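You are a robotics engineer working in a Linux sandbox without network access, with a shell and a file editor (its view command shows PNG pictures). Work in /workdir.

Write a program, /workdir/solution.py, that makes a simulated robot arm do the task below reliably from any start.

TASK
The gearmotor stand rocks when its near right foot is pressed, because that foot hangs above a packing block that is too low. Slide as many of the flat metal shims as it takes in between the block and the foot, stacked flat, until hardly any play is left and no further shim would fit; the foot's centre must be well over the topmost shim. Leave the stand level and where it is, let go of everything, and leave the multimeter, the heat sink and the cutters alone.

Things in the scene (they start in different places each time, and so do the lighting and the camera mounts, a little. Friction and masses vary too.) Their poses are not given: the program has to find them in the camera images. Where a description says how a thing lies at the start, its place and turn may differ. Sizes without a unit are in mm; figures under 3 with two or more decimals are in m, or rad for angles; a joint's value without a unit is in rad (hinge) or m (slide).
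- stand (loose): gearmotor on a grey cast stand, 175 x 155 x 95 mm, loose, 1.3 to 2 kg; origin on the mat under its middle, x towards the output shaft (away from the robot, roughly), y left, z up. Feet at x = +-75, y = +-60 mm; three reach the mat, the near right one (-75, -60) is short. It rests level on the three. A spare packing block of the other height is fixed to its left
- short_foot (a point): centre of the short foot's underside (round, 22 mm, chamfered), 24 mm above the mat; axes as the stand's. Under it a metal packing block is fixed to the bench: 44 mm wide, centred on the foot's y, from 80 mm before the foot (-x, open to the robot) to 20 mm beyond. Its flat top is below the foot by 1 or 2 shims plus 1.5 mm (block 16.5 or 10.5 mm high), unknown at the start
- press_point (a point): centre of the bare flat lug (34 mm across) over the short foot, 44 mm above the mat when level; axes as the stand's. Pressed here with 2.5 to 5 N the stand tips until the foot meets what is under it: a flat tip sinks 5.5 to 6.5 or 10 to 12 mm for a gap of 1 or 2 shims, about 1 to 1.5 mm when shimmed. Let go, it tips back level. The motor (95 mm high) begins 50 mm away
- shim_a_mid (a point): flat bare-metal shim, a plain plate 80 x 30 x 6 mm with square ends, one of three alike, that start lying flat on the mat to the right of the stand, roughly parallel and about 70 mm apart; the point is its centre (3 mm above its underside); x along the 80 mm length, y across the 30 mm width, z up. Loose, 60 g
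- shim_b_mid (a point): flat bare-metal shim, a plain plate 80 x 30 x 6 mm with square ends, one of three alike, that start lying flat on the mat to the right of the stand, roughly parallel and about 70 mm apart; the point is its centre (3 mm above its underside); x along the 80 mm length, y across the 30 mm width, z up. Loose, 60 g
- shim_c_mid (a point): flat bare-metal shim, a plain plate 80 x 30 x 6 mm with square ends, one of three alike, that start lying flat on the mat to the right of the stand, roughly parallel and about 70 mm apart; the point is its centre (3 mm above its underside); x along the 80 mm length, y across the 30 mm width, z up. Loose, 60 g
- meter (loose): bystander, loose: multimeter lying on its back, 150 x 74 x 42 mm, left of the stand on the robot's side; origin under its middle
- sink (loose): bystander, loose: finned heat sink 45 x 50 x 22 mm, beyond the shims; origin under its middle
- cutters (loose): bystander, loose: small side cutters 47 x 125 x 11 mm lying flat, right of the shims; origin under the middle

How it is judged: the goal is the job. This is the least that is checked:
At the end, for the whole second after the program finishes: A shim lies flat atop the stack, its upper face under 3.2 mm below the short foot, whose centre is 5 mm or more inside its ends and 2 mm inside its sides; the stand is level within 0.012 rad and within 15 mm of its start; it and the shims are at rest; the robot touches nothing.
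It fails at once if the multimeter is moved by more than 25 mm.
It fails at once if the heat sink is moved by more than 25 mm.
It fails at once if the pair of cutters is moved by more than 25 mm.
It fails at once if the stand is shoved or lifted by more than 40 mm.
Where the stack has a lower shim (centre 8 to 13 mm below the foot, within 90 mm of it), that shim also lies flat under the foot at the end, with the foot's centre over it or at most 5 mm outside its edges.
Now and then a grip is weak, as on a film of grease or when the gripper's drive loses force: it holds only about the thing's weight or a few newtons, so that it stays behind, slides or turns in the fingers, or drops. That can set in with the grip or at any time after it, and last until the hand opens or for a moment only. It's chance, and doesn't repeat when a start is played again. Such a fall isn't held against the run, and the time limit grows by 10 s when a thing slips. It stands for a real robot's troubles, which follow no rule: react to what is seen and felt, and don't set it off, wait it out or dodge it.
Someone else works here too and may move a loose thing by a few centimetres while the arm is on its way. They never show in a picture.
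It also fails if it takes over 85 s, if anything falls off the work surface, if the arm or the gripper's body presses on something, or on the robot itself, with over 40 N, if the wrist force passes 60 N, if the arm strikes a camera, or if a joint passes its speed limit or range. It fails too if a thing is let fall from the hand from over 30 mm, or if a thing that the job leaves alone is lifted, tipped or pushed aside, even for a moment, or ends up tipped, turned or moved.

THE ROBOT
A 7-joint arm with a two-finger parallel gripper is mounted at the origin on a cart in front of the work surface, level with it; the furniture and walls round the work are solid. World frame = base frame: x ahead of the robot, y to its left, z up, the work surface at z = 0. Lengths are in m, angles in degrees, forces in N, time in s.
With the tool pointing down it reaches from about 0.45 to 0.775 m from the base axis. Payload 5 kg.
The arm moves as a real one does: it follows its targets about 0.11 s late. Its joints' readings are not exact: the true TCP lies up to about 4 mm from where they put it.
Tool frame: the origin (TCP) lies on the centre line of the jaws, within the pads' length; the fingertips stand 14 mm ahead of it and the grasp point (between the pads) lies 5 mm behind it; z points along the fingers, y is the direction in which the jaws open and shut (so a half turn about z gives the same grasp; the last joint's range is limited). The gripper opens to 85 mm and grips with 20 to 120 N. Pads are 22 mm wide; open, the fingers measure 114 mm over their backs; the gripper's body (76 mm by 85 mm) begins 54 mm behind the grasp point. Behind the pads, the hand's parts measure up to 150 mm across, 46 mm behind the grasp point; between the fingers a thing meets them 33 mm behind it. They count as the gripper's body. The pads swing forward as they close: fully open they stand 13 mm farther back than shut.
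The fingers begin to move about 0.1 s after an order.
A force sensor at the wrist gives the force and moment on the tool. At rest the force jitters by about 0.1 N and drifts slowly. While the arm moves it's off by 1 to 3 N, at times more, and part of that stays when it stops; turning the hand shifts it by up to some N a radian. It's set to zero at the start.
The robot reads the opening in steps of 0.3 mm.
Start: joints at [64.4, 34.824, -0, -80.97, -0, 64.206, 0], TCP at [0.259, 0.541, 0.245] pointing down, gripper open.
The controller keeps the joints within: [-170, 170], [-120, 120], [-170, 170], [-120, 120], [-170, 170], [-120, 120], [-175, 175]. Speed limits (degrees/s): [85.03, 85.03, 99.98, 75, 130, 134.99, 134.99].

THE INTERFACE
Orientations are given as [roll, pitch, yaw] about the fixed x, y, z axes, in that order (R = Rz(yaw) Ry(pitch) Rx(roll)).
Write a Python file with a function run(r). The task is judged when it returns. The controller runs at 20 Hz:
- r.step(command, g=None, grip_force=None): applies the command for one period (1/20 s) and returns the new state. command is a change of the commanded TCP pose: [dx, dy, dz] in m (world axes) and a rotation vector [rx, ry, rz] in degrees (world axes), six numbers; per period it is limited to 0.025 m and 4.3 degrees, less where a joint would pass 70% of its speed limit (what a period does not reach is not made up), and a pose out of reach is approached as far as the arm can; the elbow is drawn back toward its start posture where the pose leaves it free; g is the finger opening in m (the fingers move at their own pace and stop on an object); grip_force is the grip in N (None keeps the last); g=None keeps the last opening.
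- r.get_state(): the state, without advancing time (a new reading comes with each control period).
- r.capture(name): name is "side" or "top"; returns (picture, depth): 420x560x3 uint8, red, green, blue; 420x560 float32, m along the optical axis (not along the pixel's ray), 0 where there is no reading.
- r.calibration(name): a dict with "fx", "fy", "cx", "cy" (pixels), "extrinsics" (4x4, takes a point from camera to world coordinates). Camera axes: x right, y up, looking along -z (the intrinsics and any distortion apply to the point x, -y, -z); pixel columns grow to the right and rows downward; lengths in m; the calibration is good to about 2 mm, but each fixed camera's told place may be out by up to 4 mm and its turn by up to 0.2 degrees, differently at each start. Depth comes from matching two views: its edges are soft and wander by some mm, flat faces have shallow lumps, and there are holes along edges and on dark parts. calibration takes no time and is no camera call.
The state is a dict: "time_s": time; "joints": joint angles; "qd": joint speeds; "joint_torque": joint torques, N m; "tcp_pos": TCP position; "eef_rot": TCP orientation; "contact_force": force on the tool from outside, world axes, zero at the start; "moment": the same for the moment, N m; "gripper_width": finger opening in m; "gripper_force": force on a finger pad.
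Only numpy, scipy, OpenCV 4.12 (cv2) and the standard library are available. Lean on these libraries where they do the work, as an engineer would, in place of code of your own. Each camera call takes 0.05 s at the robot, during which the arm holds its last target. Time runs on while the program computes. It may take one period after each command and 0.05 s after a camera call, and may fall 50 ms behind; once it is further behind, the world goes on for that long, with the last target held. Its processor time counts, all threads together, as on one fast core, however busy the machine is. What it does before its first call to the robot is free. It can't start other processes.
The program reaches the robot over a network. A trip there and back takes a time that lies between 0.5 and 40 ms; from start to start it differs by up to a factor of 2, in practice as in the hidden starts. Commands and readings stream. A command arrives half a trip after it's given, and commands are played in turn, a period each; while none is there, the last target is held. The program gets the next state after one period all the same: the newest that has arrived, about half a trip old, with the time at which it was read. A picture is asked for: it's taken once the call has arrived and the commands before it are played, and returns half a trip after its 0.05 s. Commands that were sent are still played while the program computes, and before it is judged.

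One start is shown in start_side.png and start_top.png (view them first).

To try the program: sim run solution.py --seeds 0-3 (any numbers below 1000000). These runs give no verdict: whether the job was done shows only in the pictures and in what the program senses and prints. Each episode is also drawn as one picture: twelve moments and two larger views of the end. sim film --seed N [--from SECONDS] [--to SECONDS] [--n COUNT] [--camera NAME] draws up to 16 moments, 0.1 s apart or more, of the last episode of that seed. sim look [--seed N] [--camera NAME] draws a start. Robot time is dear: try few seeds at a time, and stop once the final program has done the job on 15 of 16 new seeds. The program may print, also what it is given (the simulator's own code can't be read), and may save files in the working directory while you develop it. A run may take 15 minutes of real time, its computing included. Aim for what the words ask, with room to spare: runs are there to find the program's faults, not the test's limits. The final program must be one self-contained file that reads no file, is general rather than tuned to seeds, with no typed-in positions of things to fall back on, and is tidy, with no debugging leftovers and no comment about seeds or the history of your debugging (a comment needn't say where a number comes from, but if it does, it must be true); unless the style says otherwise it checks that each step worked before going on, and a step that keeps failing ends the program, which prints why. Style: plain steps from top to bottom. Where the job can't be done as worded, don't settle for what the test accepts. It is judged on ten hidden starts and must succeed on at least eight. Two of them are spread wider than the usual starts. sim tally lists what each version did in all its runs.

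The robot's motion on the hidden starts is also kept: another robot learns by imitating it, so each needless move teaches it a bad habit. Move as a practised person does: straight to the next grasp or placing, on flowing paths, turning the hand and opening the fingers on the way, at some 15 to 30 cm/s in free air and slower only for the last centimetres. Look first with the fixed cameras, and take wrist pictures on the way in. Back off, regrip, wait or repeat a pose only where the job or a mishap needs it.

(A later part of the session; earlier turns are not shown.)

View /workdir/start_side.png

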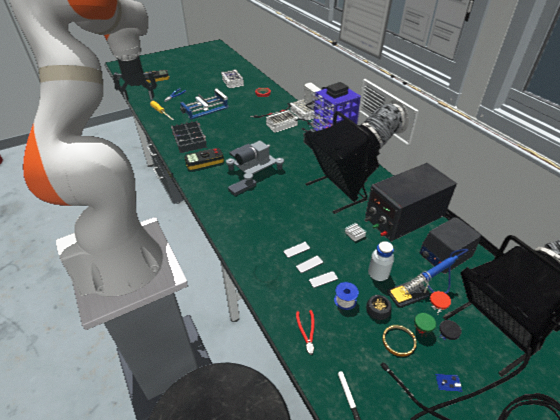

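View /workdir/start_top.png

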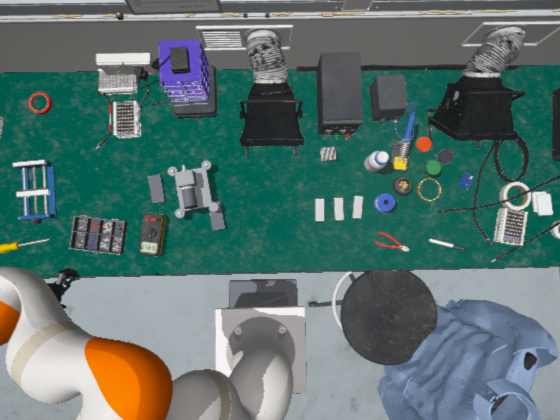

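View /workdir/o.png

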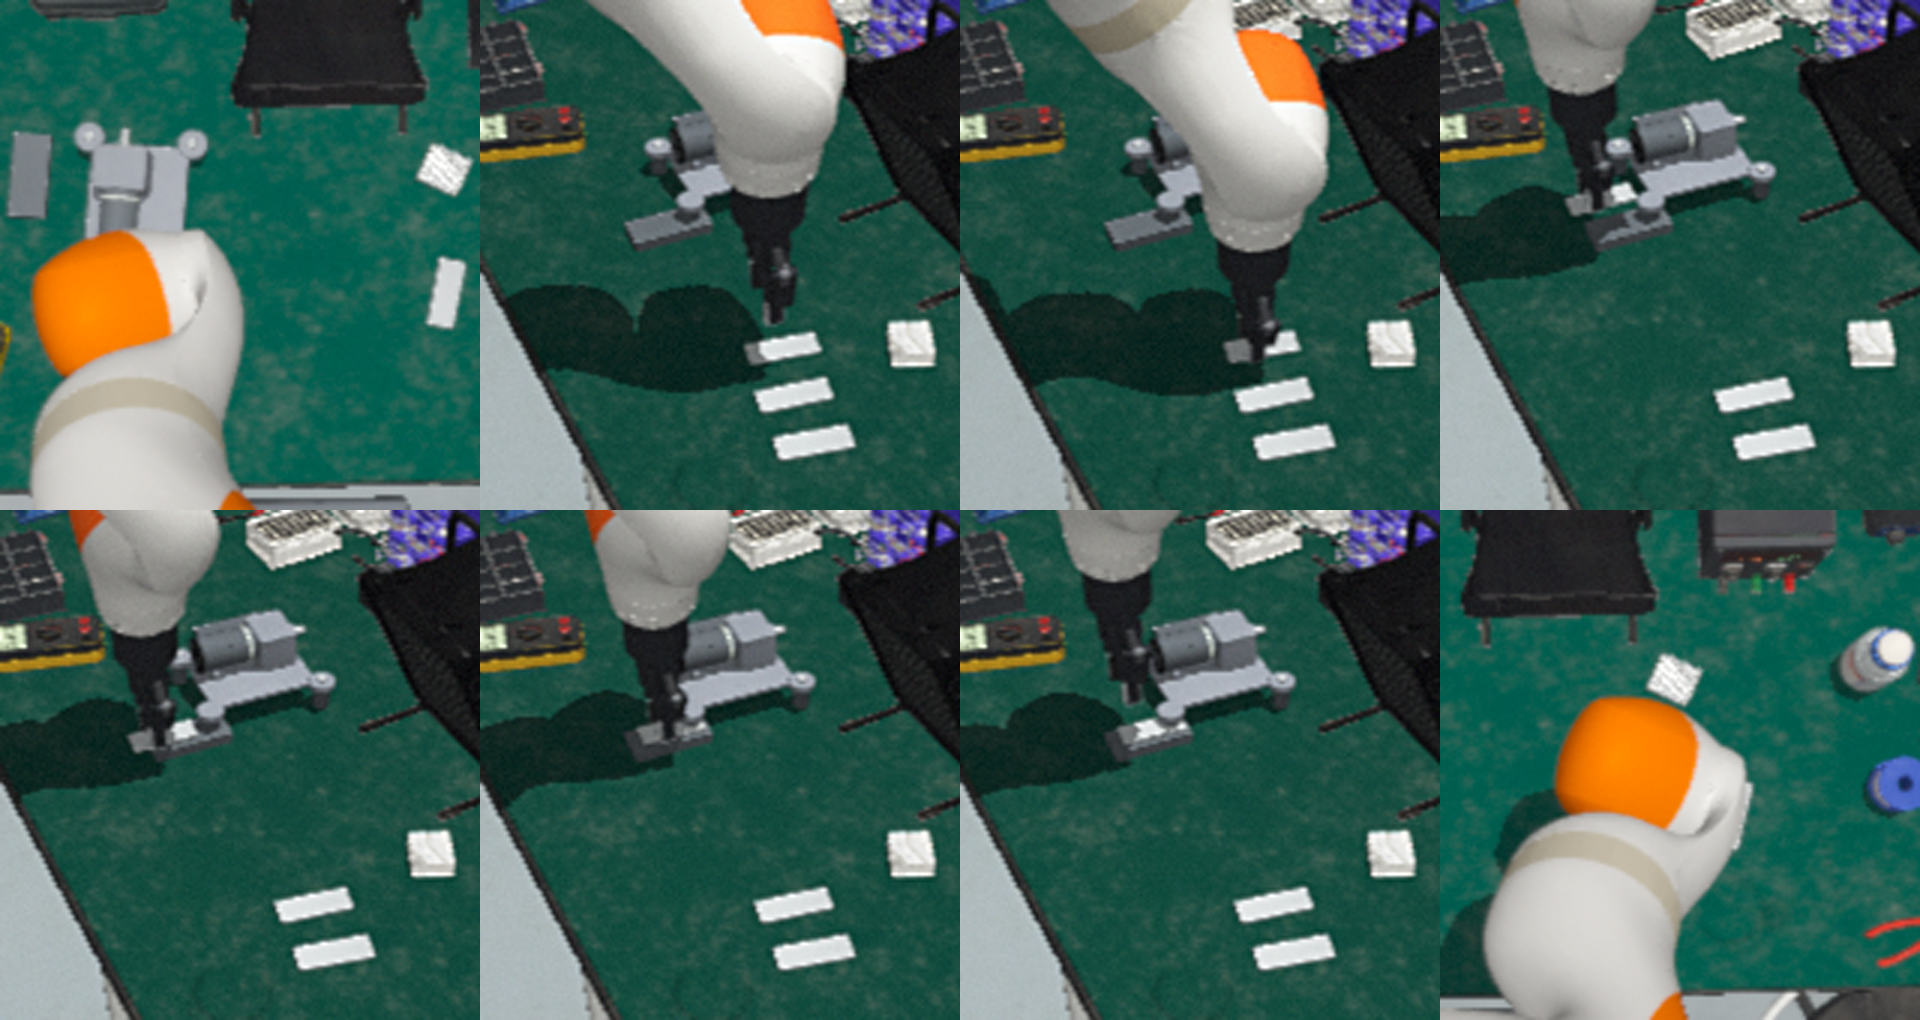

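```bash
cd /workdir; cat > solution.py <<'E'
"""Shim the short foot of the gearmotor stand.

The cameras give the stand, the height of its packing block and the shims; the heights of mat and
block under the hand are felt. Each shim is gripped across its width, set down on the stack, slid
under the foot and checked in the side camera.

Units are m, rad, N and s. A thing's pose is [x, y, yaw]; the stand's has its origin at the short
foot. The hand's pose is [x, y, z, yaw, lean]: the lowest edge of the shut fingertips, and how far
the hand leans forward about the jaw axis.
"""
from types import SimpleNamespace

import cv2
import numpy as np
from scipy.interpolate import BSpline
from scipy.optimize import least_squares
from scipy.spatial.transform import Rotation

# The things
SHIM_L, SHIM_W, SHIM_T = 0.080, 0.030, 0.006
SHIM_COUNT = 3
FOOT_Z, PLAY = 0.024, 0.0015
LUG_R, LUG_Z = 0.017, 0.044
LUGS = np.array([[0, 0], [0.15, 0], [0.15, 0.12], [0, 0.12]])
BLOCK_X, BLOCK_W, BLOCK_HEIGHTS = (-0.080, 0.020), 0.044, (0.0105, 0.0165)

# The robot
PERIOD = 0.05
TIP_AHEAD, PAD_W = 0.014, 0.022
TIP_TO_WRIST = 0.299
WRIST_REACH = (0.418, 0.76)     # distance of the wrist from the base axis
OPEN, RELEASE = 0.056, 0.044    # finger openings
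SWING = 0.0035                  # the tips advance by this between OPEN and a shim's width
GRIP_FORCE = 25.0
FAST, PASSING, SLIDING, CREEP = 0.28, 0.08, 0.06, 0.005
ACCEL = 0.8

# The job
NOSE_START, NOSE_HOME = -0.023, 0.016   # the shim's front end, from the foot's centre
GRIP_BEHIND = 0.010             # grip this far behind the shim's centre, to stay clear of the lug
TIP_GAP = 0.0012                # fingertips above the underside of the held shim
HOVER = 0.0006                  # the shim slides this far above the stack
CARRY_Z = 0.070
MAX_MISHAPS = 6


class Mishap(Exception):
    """A step did not work; it can be tried again."""


class GiveUp(Exception):
    """The job cannot go on."""


# ---------------------------------------------------------------- geometry

def turn(yaw):
    return np.array([[np.cos(yaw), -np.sin(yaw)], [np.sin(yaw), np.cos(yaw)]])


def to_world(pose, points):
    points = np.array(points, float)
    points[..., :2] = points[..., :2] @ turn(pose[2]).T + pose[:2]
    return points


def to_local(pose, points):
    return (np.asarray(points)[..., :2] - pose[:2]) @ turn(pose[2])


def in_box(points, x_range, y_range):
    x, y = points[..., 0], points[..., 1]
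    return (x_range[0] < x) & (x < x_range[1]) & (y_range[0] < y) & (y < y_range[1])


def grid(x_range, y_range, cell, z=0.0):
    x, y = np.meshgrid(np.arange(*x_range, cell), np.arange(*y_range, cell), indexing="ij")
    return np.dstack([x, y, np.full_like(x, z)])


def on_stand(local):
    """Which points, given in the stand's axes, lie within its outline or the spare block's."""
    covered = in_box(local, (0.001, 0.175), (-0.002, 0.22))
    for lug in LUGS:
        covered |= np.linalg.norm(local - lug, axis=-1) < LUG_R + 0.004
    return covered


def on_block(local, margin=0.0):
    half = BLOCK_W / 2 + margin
    return in_box(local, (BLOCK_X[0] - margin, BLOCK_X[1] + margin), (-half, half))


def line_edge(a, b, z):
    """Points [x, y, z, dx, dy] along an edge that has its bright face on the left."""
    a, b = np.array(a), np.array(b)
    length = np.linalg.norm(b - a)
    n = max(2, round(length / 0.004))
    points = a + np.outer((np.arange(n) + 0.5) / n, b - a)
    return np.c_[points, np.full(n, z), np.tile((b - a) / length, (n, 1))]


def lug_edges():
    """The outward rims of the four lugs."""
    edges = []
    for lug, outward in zip(LUGS, (225, 315, 45, 135)):
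        a = np.radians(outward + np.arange(-97.5, 98, 15))
        rim = lug + LUG_R * np.c_[np.cos(a), np.sin(a)]
        edges.append(np.c_[rim, np.full(len(a), LUG_Z), -np.sin(a), np.cos(a)])
    return np.vstack(edges)


def plate_edges(rear, front, width, z, closed=True):
    """The rim of a rectangular top face, with or without its front end."""
    w = width / 2
    corners = [(front, w), (rear, w), (rear, -w), (front, -w)] + [(front, w)] * closed
    return np.vstack([line_edge(a, b, z) for a, b in zip(corners, corners[1:])])


def shim_edges(level):
    return plate_edges(-SHIM_L / 2, SHIM_L / 2, SHIM_W, level + SHIM_T)


# ---------------------------------------------------------------- seeing

class Camera:
    """A fixed camera and its latest picture."""

    def __init__(self, r, name):
        self.r, self.name = r, name
        cal = r.calibration(name)
        extrinsics = np.array(cal["extrinsics"], float)
        self.axes, self.place = extrinsics[:3, :3] * [1, -1, -1], extrinsics[:3, 3]
        self.focal, self.centre = np.array([cal["fx"], cal["fy"]]), np.array([cal["cx"], cal["cy"]])
        self.look()

    def look(self):
        self.colour, self.depth = self.r.capture(self.name)
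        # Metal stands out from the green mat best in the red channel.
        self.red = cv2.GaussianBlur(self.colour[..., 0].astype(np.float32), (0, 0), 0.6)

    def pixels(self, points):
        seen = (points - self.place) @ self.axes
        return self.centre + self.focal * seen[..., :2] / seen[..., 2:]

    def sample(self, image, points, interpolation=cv2.INTER_LINEAR):
        return cv2.remap(image, self.pixels(points).astype(np.float32), None, interpolation)

    def heights_behind(self, points):
        """Height of the surface seen in the direction of each point; NaN where there is no depth."""
        depth = self.sample(self.depth, points, cv2.INTER_NEAREST)
        rays = points - self.place
        heights = self.place[2] + rays[..., 2] * depth / (rays @ self.axes[:, 2])
        return np.where(depth > 0, heights, np.nan)

    def fit(self, edges, pose, reaches=(3, 1.5), keep_yaw=False):
        """Refine a pose until its edges lie on bright-to-dark steps, sought within so many pixels.

        Returns the pose and, for each edge point, whether the picture bears it out.
        """
        pose = np.array(pose, float)
        free = 2 if keep_yaw else 3
        for reach in reaches:
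            at = self.pixels(to_world(pose, edges[:, :3]))
            along = self.pixels(to_world(pose, edges[:, :3] + 0.001 * np.pad(edges[:, 3:], ((0, 0), (0, 1))))) - at
            outward = np.c_[-along[:, 1], along[:, 0]] / np.linalg.norm(along, axis=1, keepdims=True)
            offsets = np.arange(-reach - 0.5, reach + 0.51, 0.125)
            across = (at[:, None] + offsets[:, None] * outward[:, None]).astype(np.float32)
            profiles = cv2.remap(self.red, across, None, cv2.INTER_CUBIC)
            falls = profiles[:, :-8] - profiles[:, 8:]
            steepest = falls.argmax(axis=1)
            found = (falls.max(axis=1) > 12) & (steepest > 0) & (steepest < falls.shape[1] - 1)
            if found.sum() < 8:
                return pose, np.zeros(len(edges), bool)
            steps = at + offsets[4:-4][steepest, None] * outward

            def misses(values):
                moved = self.pixels(to_world(np.r_[values, pose[free:]], edges[:, :3]))
                return ((moved - steps) * outward).sum(axis=1) * found

            result = least_squares(misses, pose[:free], loss="cauchy", f_scale=0.3, ftol=1e-3,
                                   x_scale=[0.003, 0.003, 0.05][:free], max_nfev=12)
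            pose[:free] = result.x
        return pose, found & (np.abs(result.fun) < 0.6)


def match(field, template_at, yaws, size, cell, method):
    """Best score and its yaw at each cell of a plan view, for a template that is turned about."""
    half = (int(size / cell) + 0.5) * cell
    points = grid((cell / 2 - half, half), (cell / 2 - half, half), cell)[..., :2]
    field = np.pad(field.astype(np.float32), len(points) // 2)
    scores = np.array([cv2.matchTemplate(field, template_at(points @ turn(yaw)).astype(np.float32), method)
                       for yaw in yaws])
    return scores.max(axis=0), yaws[scores.argmax(axis=0)]


def stand_template(local):
    """Heights of the stand, about its middle."""
    heights = 0.042 * in_box(local, (-0.07, 0.07), (-0.055, 0.055))
    heights[in_box(local, (-0.065, 0.065), (-0.008, 0.048))] = 0.08
    for lug in LUGS - LUGS.mean(axis=0):
        heights[np.linalg.norm(local - lug, axis=-1) < LUG_R] = LUG_Z
    return heights


def shim_template(local):
    """A shim's face, less a band round it; scores 1 on a shim and 0 on a larger face."""
    outside = np.max(np.abs(local) - [SHIM_L / 2, SHIM_W / 2], axis=-1)
    face, band = outside < -0.001, (0.002 < outside) & (outside < 0.008)
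    return face / face.sum() - band / band.sum()


def match_shims(field, cell):
    return match(field, shim_template, np.radians(np.arange(-90, 90, 10)), 0.052, cell, cv2.TM_CCORR)


def find_stand(top):
    """The stand's pose: roughly from its relief, then closely from the rims of its lugs."""
    cell = 0.004
    plan = grid((0.30, 0.95), (-0.30, 0.60), cell, LUG_Z)
    relief = np.clip(np.nan_to_num(top.heights_behind(plan)), 0, 0.08)
    relief = cv2.medianBlur(relief.astype(np.float32), 3)
    scores, yaws = match(relief, stand_template, np.radians(np.arange(-72, 73, 4)), 0.124, cell,
                         cv2.TM_CCOEFF_NORMED)
    for _ in range(5):
        best = np.unravel_index(scores.argmax(), scores.shape)
        foot = to_world(np.r_[plan[best][:2], yaws[best]], -LUGS.mean(axis=0))
        pose, good = top.fit(lug_edges(), np.r_[foot, yaws[best]], (3, 2, 1.5))
        if good.mean() > 0.6:
            return pose
        scores[np.linalg.norm(plan - plan[best], axis=-1) < 0.03] = -1
    raise GiveUp("the stand is not to be seen")


def find_block_height(side, stand):
    """The height at which the block's rim, seen from the side, lies in line with the foot."""
    misses = []
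    for height in BLOCK_HEIGHTS:
        rim = plate_edges(BLOCK_X[0], -0.02, BLOCK_W, height, closed=False)
        pose, good = side.fit(rim, stand, keep_yaw=True)
        misses.append(np.linalg.norm(pose[:2] - stand[:2]) if good.mean() > 0.4 else np.inf)
    if min(misses) > 0.005:
        raise GiveUp("the packing block is not under the foot")
    return BLOCK_HEIGHTS[np.argmin(misses)]


def find_shims(camera, stand):
    """The poses of the shims that lie flat on the mat, in light or shade."""
    cell = 0.003
    plan = grid((0.32, 0.80), (-0.48, stand[1] + 0.14), cell, SHIM_T)
    red, green, _ = np.moveaxis(camera.sample(camera.colour, plan).astype(np.float32), -1, 0)
    metal = np.clip((red / (green + 1) - 0.65) / 0.2, 0, 1) * np.clip((red - 50) / 25, 0, 1)
    local = to_local(stand, plan)
    metal[on_stand(local) | on_block(local, 0.008)] = 0
    scores, yaws = match_shims(metal, cell)
    shims = []
    while scores.max() > 0.5 and len(shims) < SHIM_COUNT:
        best = np.unravel_index(scores.argmax(), scores.shape)
        pose, good = camera.fit(shim_edges(0), np.r_[plan[best][:2], yaws[best]], (2, 1.5))
        heights = camera.heights_behind(to_world(pose, grid((-0.03, 0.03), (-0.008, 0.009), 0.004, SHIM_T)))
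        if good.mean() > 0.55 and np.mean(heights > 0.025) < 0.3:
            shims.append(pose)
        scores[in_box(to_local(pose, plan), (-0.06, 0.06), (-0.024, 0.024))] = 0
        scores[best] = 0
    return shims


class Bench:
    """What is known of the work. The cameras are kept in agreement with each other and the arm."""

    def __init__(self, r):
        self.top, self.side = Camera(r, "top"), Camera(r, "side")
        from_top = find_stand(self.top)
        from_side, good = self.side.fit(lug_edges(), from_top, (3.5, 2, 1.5))
        if good.mean() < 0.35:
            raise GiveUp("the two cameras disagree about the stand")
        self.block = find_block_height(self.side, from_side)
        # Both cameras are told a little wrongly; the top one's error matters less on the mat.
        self.stand = 0.6 * from_top + 0.4 * from_side
        self.top.place[:2] += (self.stand - from_top)[:2]
        self.side.place[:2] += (self.stand - from_side)[:2]
        self.shims = find_shims(self.side, self.stand)
        if not self.shims:
            raise GiveUp("no shim is to be seen")
        self.shim_red = max(np.median(self.top.sample(self.top.red, to_world(shim, grid(
            (-0.03, 0.03), (-0.006, 0.007), 0.004, SHIM_T)))) for shim in self.shims)
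        self.needed = round((FOOT_Z - PLAY - self.block) / SHIM_T)
        self.seated = 0
        self.mat_z = None       # hand height at which the tips meet the mat, once felt
        self.block_error = None  # how much higher than expected the block was felt
        self.stray = None       # a shim that lies askew on the block and has to be taken up first
        self.free_spot = None   # the hand's pose at the last grasp on the mat

    def stack_top(self):
        return self.block + self.seated * SHIM_T

    def shift(self, by):
        """Move all that the cameras say by so much."""
        for place in (self.top.place, self.side.place, self.stand, *self.shims):
            place[:2] += by

    def look_for_shims(self):
        self.side.look()
        self.shims = find_shims(self.side, self.stand)


def find_stray(bench):
    """The pose of a shim that covers part of the block outside a seated shim's place, or None."""
    cell = 0.002
    plan = grid((-0.17, 0.07), (-0.11, 0.11), cell, bench.stack_top() + SHIM_T)
    bright = bench.top.sample(bench.top.red, to_world(bench.stand, plan)) > 0.75 * bench.shim_red
    local = plan[..., :2]
    hidden = on_stand(local)
    home = in_box(local, (NOSE_HOME - SHIM_L - 0.005, 0.03), (-SHIM_W / 2 - 0.003, SHIM_W / 2 + 0.003))
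    if np.sum(bright & on_block(local, 0.004) & ~home & ~hidden) * cell ** 2 < 120e-6:
        return None
    doubtful = hidden | (home & bright & (bench.seated > 0))
    scores, yaws = match_shims(np.where(doubtful, 0.5, bright), cell)
    scores[~on_block(local, SHIM_L / 2)] = -1
    best = np.unravel_index(scores.argmax(), scores.shape)
    pose = np.r_[to_world(bench.stand, local[best]), bench.stand[2] + yaws[best]]
    edges = shim_edges(bench.stack_top())
    edges = edges[~on_stand(to_local(bench.stand, to_world(pose, edges[:, :2])))]
    return bench.top.fit(edges, pose, (1.5, 1))[0]


# ---------------------------------------------------------------- moving

def hand_rotation(pose):
    return Rotation.from_euler("xyz", [np.pi, pose[4], pose[3]])


def tcp_offset(pose):
    """From the lowest edge of the fingertips to the TCP."""
    return hand_rotation(pose).apply([0, 0, -TIP_AHEAD]) + [0, 0, PAD_W / 2 * abs(np.sin(pose[4]))]


def at_height(pose, z):
    return np.r_[pose[:2], z, pose[3:]]


def round_base(pose, distance, z):
    """The pose swung about the base, so far to the left, at height z."""
    return np.r_[turn(distance / np.hypot(*pose[:2])) @ pose[:2], z, pose[3:]]


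class Arm:
    def __init__(self, r):
        self.r = r
        self.state = r.get_state()
        self.pose = self.measured()
        self.speed = 0.0
        self.opening = self.state["gripper_width"]
        self.holding = False
        self.forces = [self.state["contact_force"]]

    def measured(self):
        _, lean, yaw = np.radians(self.state["eef_rot"])
        pose = np.r_[self.state["tcp_pos"], yaw, lean]
        pose[:3] -= tcp_offset(pose)
        return pose

    def push(self):
        """The force on the tool, less the sensor's recent level."""
        return self.forces[-1] - np.median(self.forces[-30:], axis=0)

    def step(self, pose):
        shift = pose[:3] + tcp_offset(pose) - self.pose[:3] - tcp_offset(self.pose)
        spin = (hand_rotation(pose) * hand_rotation(self.pose).inv()).as_rotvec(degrees=True)
        self.state = self.r.step(np.r_[shift, spin], self.opening, GRIP_FORCE)
        self.pose = np.array(pose)
        self.forces.append(self.state["contact_force"])

    def has_shim(self):
        return abs(self.state["gripper_width"] - SHIM_W) < 0.004

    def move(self, *poses, speed=FAST, end_speed=0.0, max_force=12.0):
        """Flow to the last pose, rounding off the others, on an arc about the base."""
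        corners = np.array([self.pose, *poses])
        corners[:, :2] = np.c_[np.hypot(*corners[:, :2].T), np.arctan2(corners[:, 1], corners[:, 0])]
        degree = min(2, len(poses))
        knots = np.pad(np.linspace(0, 1, len(corners) - degree + 1), degree, mode="edge")
        path = BSpline(knots, corners, degree)(np.linspace(0, 1, 200))
        path[:, :2] = path[:, :1] * np.c_[np.cos(path[:, 1]), np.sin(path[:, 1])]
        lengths = np.r_[0, np.cumsum(np.linalg.norm(np.diff(path, axis=0) * [1, 1, 1, 0.25, 0.4], axis=1))]
        done = 0.0
        while done < lengths[-1]:
            left = lengths[-1] - done
            braking = min(np.sqrt(end_speed ** 2 + 1.5 * ACCEL * left), max(end_speed, CREEP) + left / 0.1)
            self.speed = min(self.speed + ACCEL * PERIOD, speed, braking)
            done += self.speed * PERIOD
            self.step(np.array([np.interp(done, lengths, column) for column in path.T]))
            if np.linalg.norm(self.push()) > max_force:
                self.step(self.measured() + np.r_[0.001 * self.push() / np.linalg.norm(self.push()), 0, 0])
                self.speed = 0.0
                raise Mishap("the hand met something on its way")
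            if self.holding and not self.has_shim():
                self.brake(path[min(np.searchsorted(lengths, done + self.speed ** 2 / (3 * ACCEL)), len(path) - 1)])
                raise Mishap("the shim slipped out of the fingers")
        self.speed = end_speed

    def brake(self, pose):
        start, steps = self.pose, int(self.speed / (1.5 * ACCEL * PERIOD)) + 1
        for i in range(1, steps + 1):
            self.step(pose + (start - pose) * (1 - i / steps) ** 2)
        self.speed = 0.0

    def feel_down(self, lowest, rebound):
        """Creep down to a touch and rise by rebound. Returns the touch's height, or None."""
        self.speed = 0.0
        while self.push()[2] < 4.0:
            if self.pose[2] <= lowest:
                return None
            self.step(at_height(self.pose, max(lowest, self.pose[2] - CREEP * PERIOD)))
        touch = self.measured()[2]
        self.step(at_height(self.pose, touch + rebound))
        return touch

    def grip(self):
        self.opening = 0.0
        for _ in range(20):
            width = self.state["gripper_width"]
            self.step(self.pose)
            if self.state["gripper_force"] > 0.7 * GRIP_FORCE and abs(self.state["gripper_width"] - width) < 0.001:
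                break
        if not self.has_shim() or self.state["gripper_force"] < 0.5 * GRIP_FORCE:
            raise Mishap("the fingers got no firm hold of the shim")
        self.holding = True

    def let_go(self):
        self.holding = False
        self.opening = RELEASE
        for _ in range(20):
            self.step(self.pose)
            if self.state["gripper_width"] > SHIM_W + 0.006:
                return
        raise GiveUp("the fingers do not open")


# ---------------------------------------------------------------- the steps

def hand_at_foot(bench, grasp, nose, z):
    """The hand's pose that puts the held shim's front end so far beyond the foot's centre."""
    spot = to_world(bench.stand, [nose - SHIM_L / 2 - grasp.behind, 0])
    return np.r_[spot, z, bench.stand[2], grasp.pose[4]]


def in_reach(pose):
    wrist = to_world(pose[[0, 1, 3]], [TIP_TO_WRIST * np.sin(pose[4]), 0])
    return WRIST_REACH[0] < np.hypot(*wrist) < WRIST_REACH[1]


def plan_grasp(bench, shim):
    """How to grip a shim, or None. The hand leans just enough to reach it and the block."""
    bearing = np.arctan2(shim[1], shim[0]) / 2 + bench.stand[2] / 2
    shim = np.r_[shim[:2], bearing + (shim[2] - bearing + np.pi / 2) % np.pi - np.pi / 2]
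    for lean in np.radians(np.arange(0, 16.5, 0.5)):
        behind = GRIP_BEHIND + 0.03 * np.sin(lean)
        while behind < 0.03 and np.linalg.norm(to_world(shim, [-behind, 0]) - bench.stand[:2]) < 0.036:
            behind += 0.002
        grasp = SimpleNamespace(shim=shim, behind=behind, pose=np.r_[to_world(shim, [-behind, 0]), 0, shim[2], lean])
        if in_reach(grasp.pose) and in_reach(hand_at_foot(bench, grasp, NOSE_START, 0)):
            return grasp
    return None


def finger_room(bench, grasp):
    """The free width to the left and to the right of a shim, where the fingers come down."""
    room = []
    for side in (1, -1):
        strip = grid((-0.015, 0.016), (0, 0.04), 0.001)[..., :2]
        points = to_world(grasp.shim, strip * [1, side] + [-grasp.behind, side * SHIM_W / 2])
        local = to_local(bench.stand, points)
        taken = on_stand(local) | on_block(local, 0.003)
        for other in bench.shims:
            if np.linalg.norm(other[:2] - grasp.shim[:2]) > 0.01:
                taken |= in_box(to_local(other, points), (-SHIM_L / 2, SHIM_L / 2), (-SHIM_W / 2, SHIM_W / 2))
        room.append(strip[..., 1][taken].min(initial=0.04))
    return room


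def choose_grasp(bench):
    """The grasp on the handiest shim: near the block and the hand upright, with room for the fingers."""
    choices = []
    for grasp in filter(None, (plan_grasp(bench, shim) for shim in bench.shims)):
        left, right = finger_room(bench, grasp)
        # Beside a close neighbour the hand shifts, so that its finger comes down in the gap.
        lack = np.clip((OPEN - SHIM_W) / 2 - (np.array([left, right]) - 0.008) / 2, 0, None) * (
            np.array([left, right]) < 0.028)
        if min(left, right) > 0.012 and min(lack) < 0.004:
            grasp.pose[:2] += turn(grasp.shim[2]) @ [0, lack[1] - lack[0]]
            cost = np.linalg.norm(grasp.shim[:2] - bench.stand[:2]) + grasp.pose[4] + 25 * max(lack)
            choices.append((cost, grasp))
    if not choices:
        raise Mishap("no shim lies where it can be gripped")
    return min(choices, key=lambda choice: choice[0])[1]


def pick_from_mat(arm, bench):
    # Come in from the left, so that the side camera shows whether the shims have been moved.
    aim = choose_grasp(bench).pose
    arm.opening = OPEN
    lookout = round_base(aim, 0.02, CARRY_Z)
    if np.linalg.norm(arm.pose[:2] - aim[:2]) > 0.12:
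        arm.move(round_base(aim, 0.10, max(CARRY_Z + 0.04, 0.8 * arm.pose[2])), lookout, end_speed=PASSING)
        bench.look_for_shims()
    grasp = choose_grasp(bench)
    over = at_height(grasp.pose, 0.045)

    if bench.mat_z is None:
        arm.move(over, at_height(grasp.pose, 0.022), at_height(grasp.pose, 0.002), end_speed=CREEP)
        touch = arm.feel_down(-0.010, SWING + TIP_GAP)
        if touch is None:
            raise Mishap("the fingers did not find the mat")
        mat_z = touch + SWING
    else:
        mat_z = bench.mat_z
        arm.move(over, at_height(grasp.pose, 0.022), at_height(grasp.pose, mat_z + TIP_GAP))
    arm.grip()
    bench.mat_z, bench.free_spot = mat_z, arm.pose
    grasp.z = arm.pose[2]

    # The jaws have centred the shim: where it shows now tells the cameras' error against the arm.
    bench.side.look()
    hand = arm.pose[[0, 1, 3]]
    edges = shim_edges(0)
    edges = edges[np.abs(edges[:, 0] + grasp.behind) > 0.016]
    seen, good = bench.side.fit(edges, np.r_[to_world(hand, [grasp.behind, 0]), hand[2]], (2.5, 1.5), keep_yaw=True)
    grasp.behind, aside = to_local(hand, seen)
    if good.mean() < 0.35 or not good[edges[:, 3] == 0].any() or not 0.004 < grasp.behind < 0.03:
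        raise Mishap("the shim is not where it should be in the fingers")
    bench.shift(turn(hand[2]) @ [0, -aside])
    return grasp


def pick_from_block(arm, bench):
    grasp = plan_grasp(bench, bench.stray)
    if grasp is None:
        raise GiveUp("a shim lies askew on the block, out of reach")
    level = bench.stack_top() if on_block(to_local(bench.stand, bench.stray)) else bench.block / 2
    z = bench.mat_z + level + TIP_GAP
    arm.opening = OPEN
    arm.move(at_height(grasp.pose, arm.pose[2]), at_height(grasp.pose, CARRY_Z + 0.03),
             at_height(grasp.pose, bench.mat_z + bench.stack_top() + SHIM_T), end_speed=CREEP)
    arm.feel_down(z, SWING + TIP_GAP)
    arm.grip()
    bench.stray = None
    grasp.z = arm.pose[2] - level
    draw_back(arm, bench, grasp)
    return grasp


def draw_back(arm, bench, grasp):
    """Pull the held shim out from under the lug, if it is there."""
    nose = to_local(bench.stand, to_world(arm.pose[[0, 1, 3]], [grasp.behind + SHIM_L / 2, 0]))
    if arm.pose[2] < LUG_Z and nose[0] > NOSE_START + 0.002 and np.linalg.norm(nose) < 0.05:
        back = turn(bench.stand[2]) @ [NOSE_START - nose[0], 0]
        arm.move(arm.pose + np.r_[back, HOVER, 0, 0], speed=SLIDING, max_force=25.0)


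def carry_to_block(arm, bench, grasp):
    over = hand_at_foot(bench, grasp, NOSE_START, grasp.z + CARRY_Z)
    arm.move(at_height(arm.pose, over[2] + 0.005), at_height(over, over[2] + 0.025), over, end_speed=PASSING / 2)

    # A shim that has swung down in the fingers lets the camera see through its place.
    bench.side.look()
    face = grid((grasp.behind - 0.032, grasp.behind + 0.034), (-0.006, 0.007), 0.003, CARRY_Z + SHIM_T)
    heights = bench.side.heights_behind(to_world(over[[0, 1, 3]], face))
    if np.mean(heights < CARRY_Z - 0.015) > 0.2:
        raise Mishap("the shim has turned in the fingers")


def set_down(arm, bench, grasp):
    expected = grasp.z + bench.stack_top() + (bench.block_error or 0.0)
    arm.move(hand_at_foot(bench, grasp, NOSE_START, expected + 0.0025), end_speed=CREEP, max_force=8.0)
    felt_before = bench.block_error is not None
    touch = arm.feel_down(expected + HOVER if felt_before else expected - 0.003, HOVER)
    if touch is None and not felt_before:
        raise Mishap("the shim did not meet the stack at the height that was seen")
    if touch is not None:
        if touch > expected + 0.0025:
            raise Mishap("the shim met the stack too early")
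        bench.block_error = touch - grasp.z - bench.stack_top()
        arm.step(arm.pose)
        arm.step(arm.pose)


def slide_in(arm, bench, grasp):
    arm.move(hand_at_foot(bench, grasp, NOSE_HOME, arm.pose[2]), speed=SLIDING, max_force=6.0)


def release_and_check(arm, bench):
    arm.let_go()
    arm.move(at_height(arm.pose, CARRY_Z), round_base(arm.pose, -0.005, CARRY_Z + 0.035),
             end_speed=PASSING if bench.seated + 1 < bench.needed else 0.0)
    bench.look_for_shims()
    rim = plate_edges(NOSE_HOME - SHIM_L, -0.022, SHIM_W, bench.stack_top() + SHIM_T, closed=False)
    seen, good = bench.side.fit(rim, bench.stand, (1.5, 1.25), keep_yaw=True)
    deeper, aside = to_local(bench.stand, seen)
    if good.mean() < 0.4 or good[rim[:, 3] == 0].mean() < 0.3 or deeper < -0.005 or abs(aside) > 0.006:
        raise Mishap("the shim is not seen in its place under the foot")
    bench.seated += 1
    print(f"shim {bench.seated} is in: the foot's centre is {1000 * (NOSE_HOME + deeper):.0f} mm "
          f"from its end and {1000 * abs(aside):.0f} mm off its middle line")


def lay_back(arm, bench, grasp):
    """Lay the held shim on the mat, swinging about its front end so that a hanging one comes flat."""
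    arm.holding = False
    draw_back(arm, bench, grasp)
    spot, lever = bench.free_spot, grasp.behind + SHIM_L / 2
    forward = np.r_[turn(spot[3]) @ [lever, 0], 0, 0, 0]
    high = spot[2] + CARRY_Z
    arm.move(at_height(arm.pose, high + 0.01), at_height(spot + forward, high + 0.01),
             at_height(spot + forward, spot[2] + lever + 0.004), end_speed=SLIDING, max_force=25.0)
    arm.move(at_height(spot, spot[2] + lever), at_height(spot, spot[2] + 0.008), speed=SLIDING, max_force=30.0)


def recover(arm, bench, grasp, was_sliding):
    """Empty the hand, get it out of the way and see how things lie."""
    if arm.holding and arm.has_shim() and grasp is not None:
        was_sliding = False
        try:
            lay_back(arm, bench, grasp)
        except Mishap:
            if arm.pose[2] > 0.03 and arm.has_shim():
                raise GiveUp("the shim in the hand cannot be put down")
    near_block = on_block(to_local(bench.stand, arm.pose), 0.09)
    arm.let_go()
    bench.block_error = None
    if near_block:
        aside = round_base(arm.pose, 0.22, 0.19)
        arm.move(at_height(arm.pose, 0.19), aside, max_force=25.0)
        bench.top.look()
        bench.stray = find_stray(bench)
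    else:
        arm.move(at_height(arm.pose, CARRY_Z), round_base(arm.pose, 0.04, CARRY_Z + 0.03), max_force=25.0)
    bench.look_for_shims()
    if was_sliding and bench.stray is None and len(bench.shims) + bench.seated < SHIM_COUNT:
        bench.seated += 1
        print(f"shim {bench.seated} is in: seen from above, it does not stick out")


def shim_the_foot(r):
    bench = Bench(r)
    arm = Arm(r)
    print(f"the block is {1000 * bench.block:.1f} mm high: the gap takes {bench.needed} shim(s)")
    mishaps = 0
    while bench.seated < bench.needed:
        grasp, sliding = None, False
        try:
            grasp = pick_from_mat(arm, bench) if bench.stray is None else pick_from_block(arm, bench)
            carry_to_block(arm, bench, grasp)
            set_down(arm, bench, grasp)
            sliding = True
            slide_in(arm, bench, grasp)
            release_and_check(arm, bench)
        except Mishap as mishap:
            print(f"mishap: {mishap}")
            mishaps += 1
            recover(arm, bench, grasp, sliding)
            if mishaps >= MAX_MISHAPS and bench.seated < bench.needed:
                raise GiveUp(f"{mishaps} tries failed; in the last, {mishap}")
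    print("done: no further shim would fit")


def run(r):
    try:
        shim_the_foot(r)
    except (GiveUp, Mishap) as reason:
        print(f"stopped: {reason}")
E
cat > off.py <<'E'
import pickle,time,numpy as np,solution as S
np.set_printoptions(precision=1,suppress=True,linewidth=200);U=np.array([1e3,1e3,57.3])
class R:
    def __init__(s,d):s.d=d
    def calibration(s,n):return s.d[n+'_cal']
    def capture(s,n):return s.d[n][0]
for k in range(10):
    d=pickle.load(open(f'data/g{k}.pkl','rb'));t=time.process_time();b=S.Bench(R(d));t1=time.process_time()
    b.look_for_shims();t2=time.process_time();g=S.choose_grasp(b);t3=time.process_time()
    T=S.find_shims(b.top,b.stand)
    print(k,b.stand*U,b.block,len(b.shims),len(T),'t %.3f %.3f %.3f'%(t1-t,t2-t1,t3-t2),g.pose*[1e3,1e3,1,57.3,57.3],S.find_stray(b))
    print('    ',*[(a-min(T,key=lambda t:np.linalg.norm(t[:2]-a[:2])))*U for a in b.shims])
log,pics,cs,ct=pickle.load(open('data/exp.pkl','rb'))
d={'top':[pics['start'][1]],'side':[pics['start'][0]],'top_cal':ct,'side_cal':cs};b=S.Bench(R(d));print(b.stand*U,[s*U for s in b.shims])
d['side']=[pics['hover'][0]];b.look_for_shims();print([s*U for s in b.shims])
d['side']=[pics['over'][0]];b.side.look();s=pics['over'][2];hand=np.r_[s['tcp_pos'][:2],np.radians(-5.2)]
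print((b.side.heights_behind(S.to_world(hand,S.grid((-.022,.044),(-.006,.007),.003,.066)))*1e3).T.round())
E
OMP_NUM_THREADS=1 python3 off.py
```

```text
0 [525.6 121.   -5.3] 0.0165 3 3 t 0.131 0.036 0.003 [ 511.2 -117.2    0.   -14.3    0. ] None
     [-0.3  1.7 -0.4] [-0.3  1.2  0.7] [ 0.5  1.9 -0.8]
1 [547.5 196.4  30.9] 0.0165 3 3 t 0.135 0.046 0.003 [544.2 -70.8   0.   -8.4   0. ] None
     [ 0.6  1.2 -1. ] [ 1.3  1.1 -0.4] [ 1.6  2.1 -0.4]
2 [634.6  72.5  11.1] 0.0105 3 2 t 0.131 0.039 0.003 [592.4 -49.4   0.   -8.3   0. ] None
     [ 0.8  3.5 -0.6] [ -1.7 -69.1  13.8] [1.6 3.3 1.8]
3 [492.8 144.6 -24.5] 0.0105 3 3 t 0.134 0.046 0.003 [472.2 -50.9   0.    6.9   0. ] None
     [-1.  -1.9 -1.1] [ 0.1 -3.   0.3] [ 1.9 -1.9 -0. ]
4 [550.6 222.    9.3] 0.0165 3 3 t 0.137 0.042 0.003 [505.4 -25.    0.   -8.8   0. ] None
     [ 0.8 -0.7  0.7] [-0.  -2.4 -1. ] [ 0.6 -1.8 -0.1]
5 [549.3 240.5  14.1] 0.0105 3 3 t 0.131 0.043 0.003 [518.3 -96.6   0.    5.2   0. ] None
     [ 1.6 -2.  -0.4] [ 2.2 -1.3 -0.4] [ 1.3 -1.3 -1.9]
6 [443.  138.3 -15.5] 0.0165 3 3 t 0.120 0.037 0.004 [503.4 -33.5   0.   -9.1   4. ] None
     [-1.1  0.9 -0.3] [-1.5  0.9  0.5] [-1.8  1.   0.7]
7 [448.7 162.4 -15.8] 0.0105 3 3 t 0.119 0.037 0.002 [401.  -99.8   0.    6.    1. ] None
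     [-1.1  2.4 -0.6] [-1.   0.5 -2.4] [-1.5  1.3 -0.1]
8 [589.6 162.4  27. ] 0.0165 3 3 t 0.124 0.039 0.003 [ 491.2 -166.1    0.    -8.2    0. ] None
     [ 1.9 -1.3 -0.6] [1.9 0.4 0.4] [1.1 0.5 0.3]
9 [475.  153.9   2.2] 0.0165 3 3 t 0.127 0.038 0.002 [ 562.7 -148.4    0.    -9.4    0. ] None
     [ 2.5  2.1 -1. ] [ 0.4  3.1 -0.6] [0.3 4.1 0.3]
[525.6 120.8  -5.2] [array([ 497.2, -186.2,  -12.6]), array([ 483.7, -252.8,  -15.8]), array([ 520.5, -119.7,  -14.2])]
[array([ 497.3, -186.2,  -12.9]), array([ 519.9, -119.9,  -13.7]), array([ 483.4, -252.6,  -15.3])]
[[59. 59. 58. 56. 67. 73. 73. 78. 79. 77. 72. 73. 65. 61. 59. 60. 61. 60. 58. 61. 62. 58.]
 [62. 61. 66. 65. 68. 69. 74. nan nan 78. 79. 77. 64. 59. 60. 60. 61. 66. 65. 65. 63. 53.]
 [62. 62. 67. 68. 68. 74. 80. nan nan nan nan 78. 65. 66. 64. 61. 63. 68. 68. 64. 65. 54.]
 [63. 63. 63. 68. 70. 76. 81. 81. nan nan nan 80. 79. 68. 65. 62. 63. 61. 62. 65. 66. 61.]
 [62. 63. 64. 69. 69. 81. 82. 82. nan nan nan nan 81. 69. 77. 77. 64. 62. 63. 64. 65. 63.]]
```

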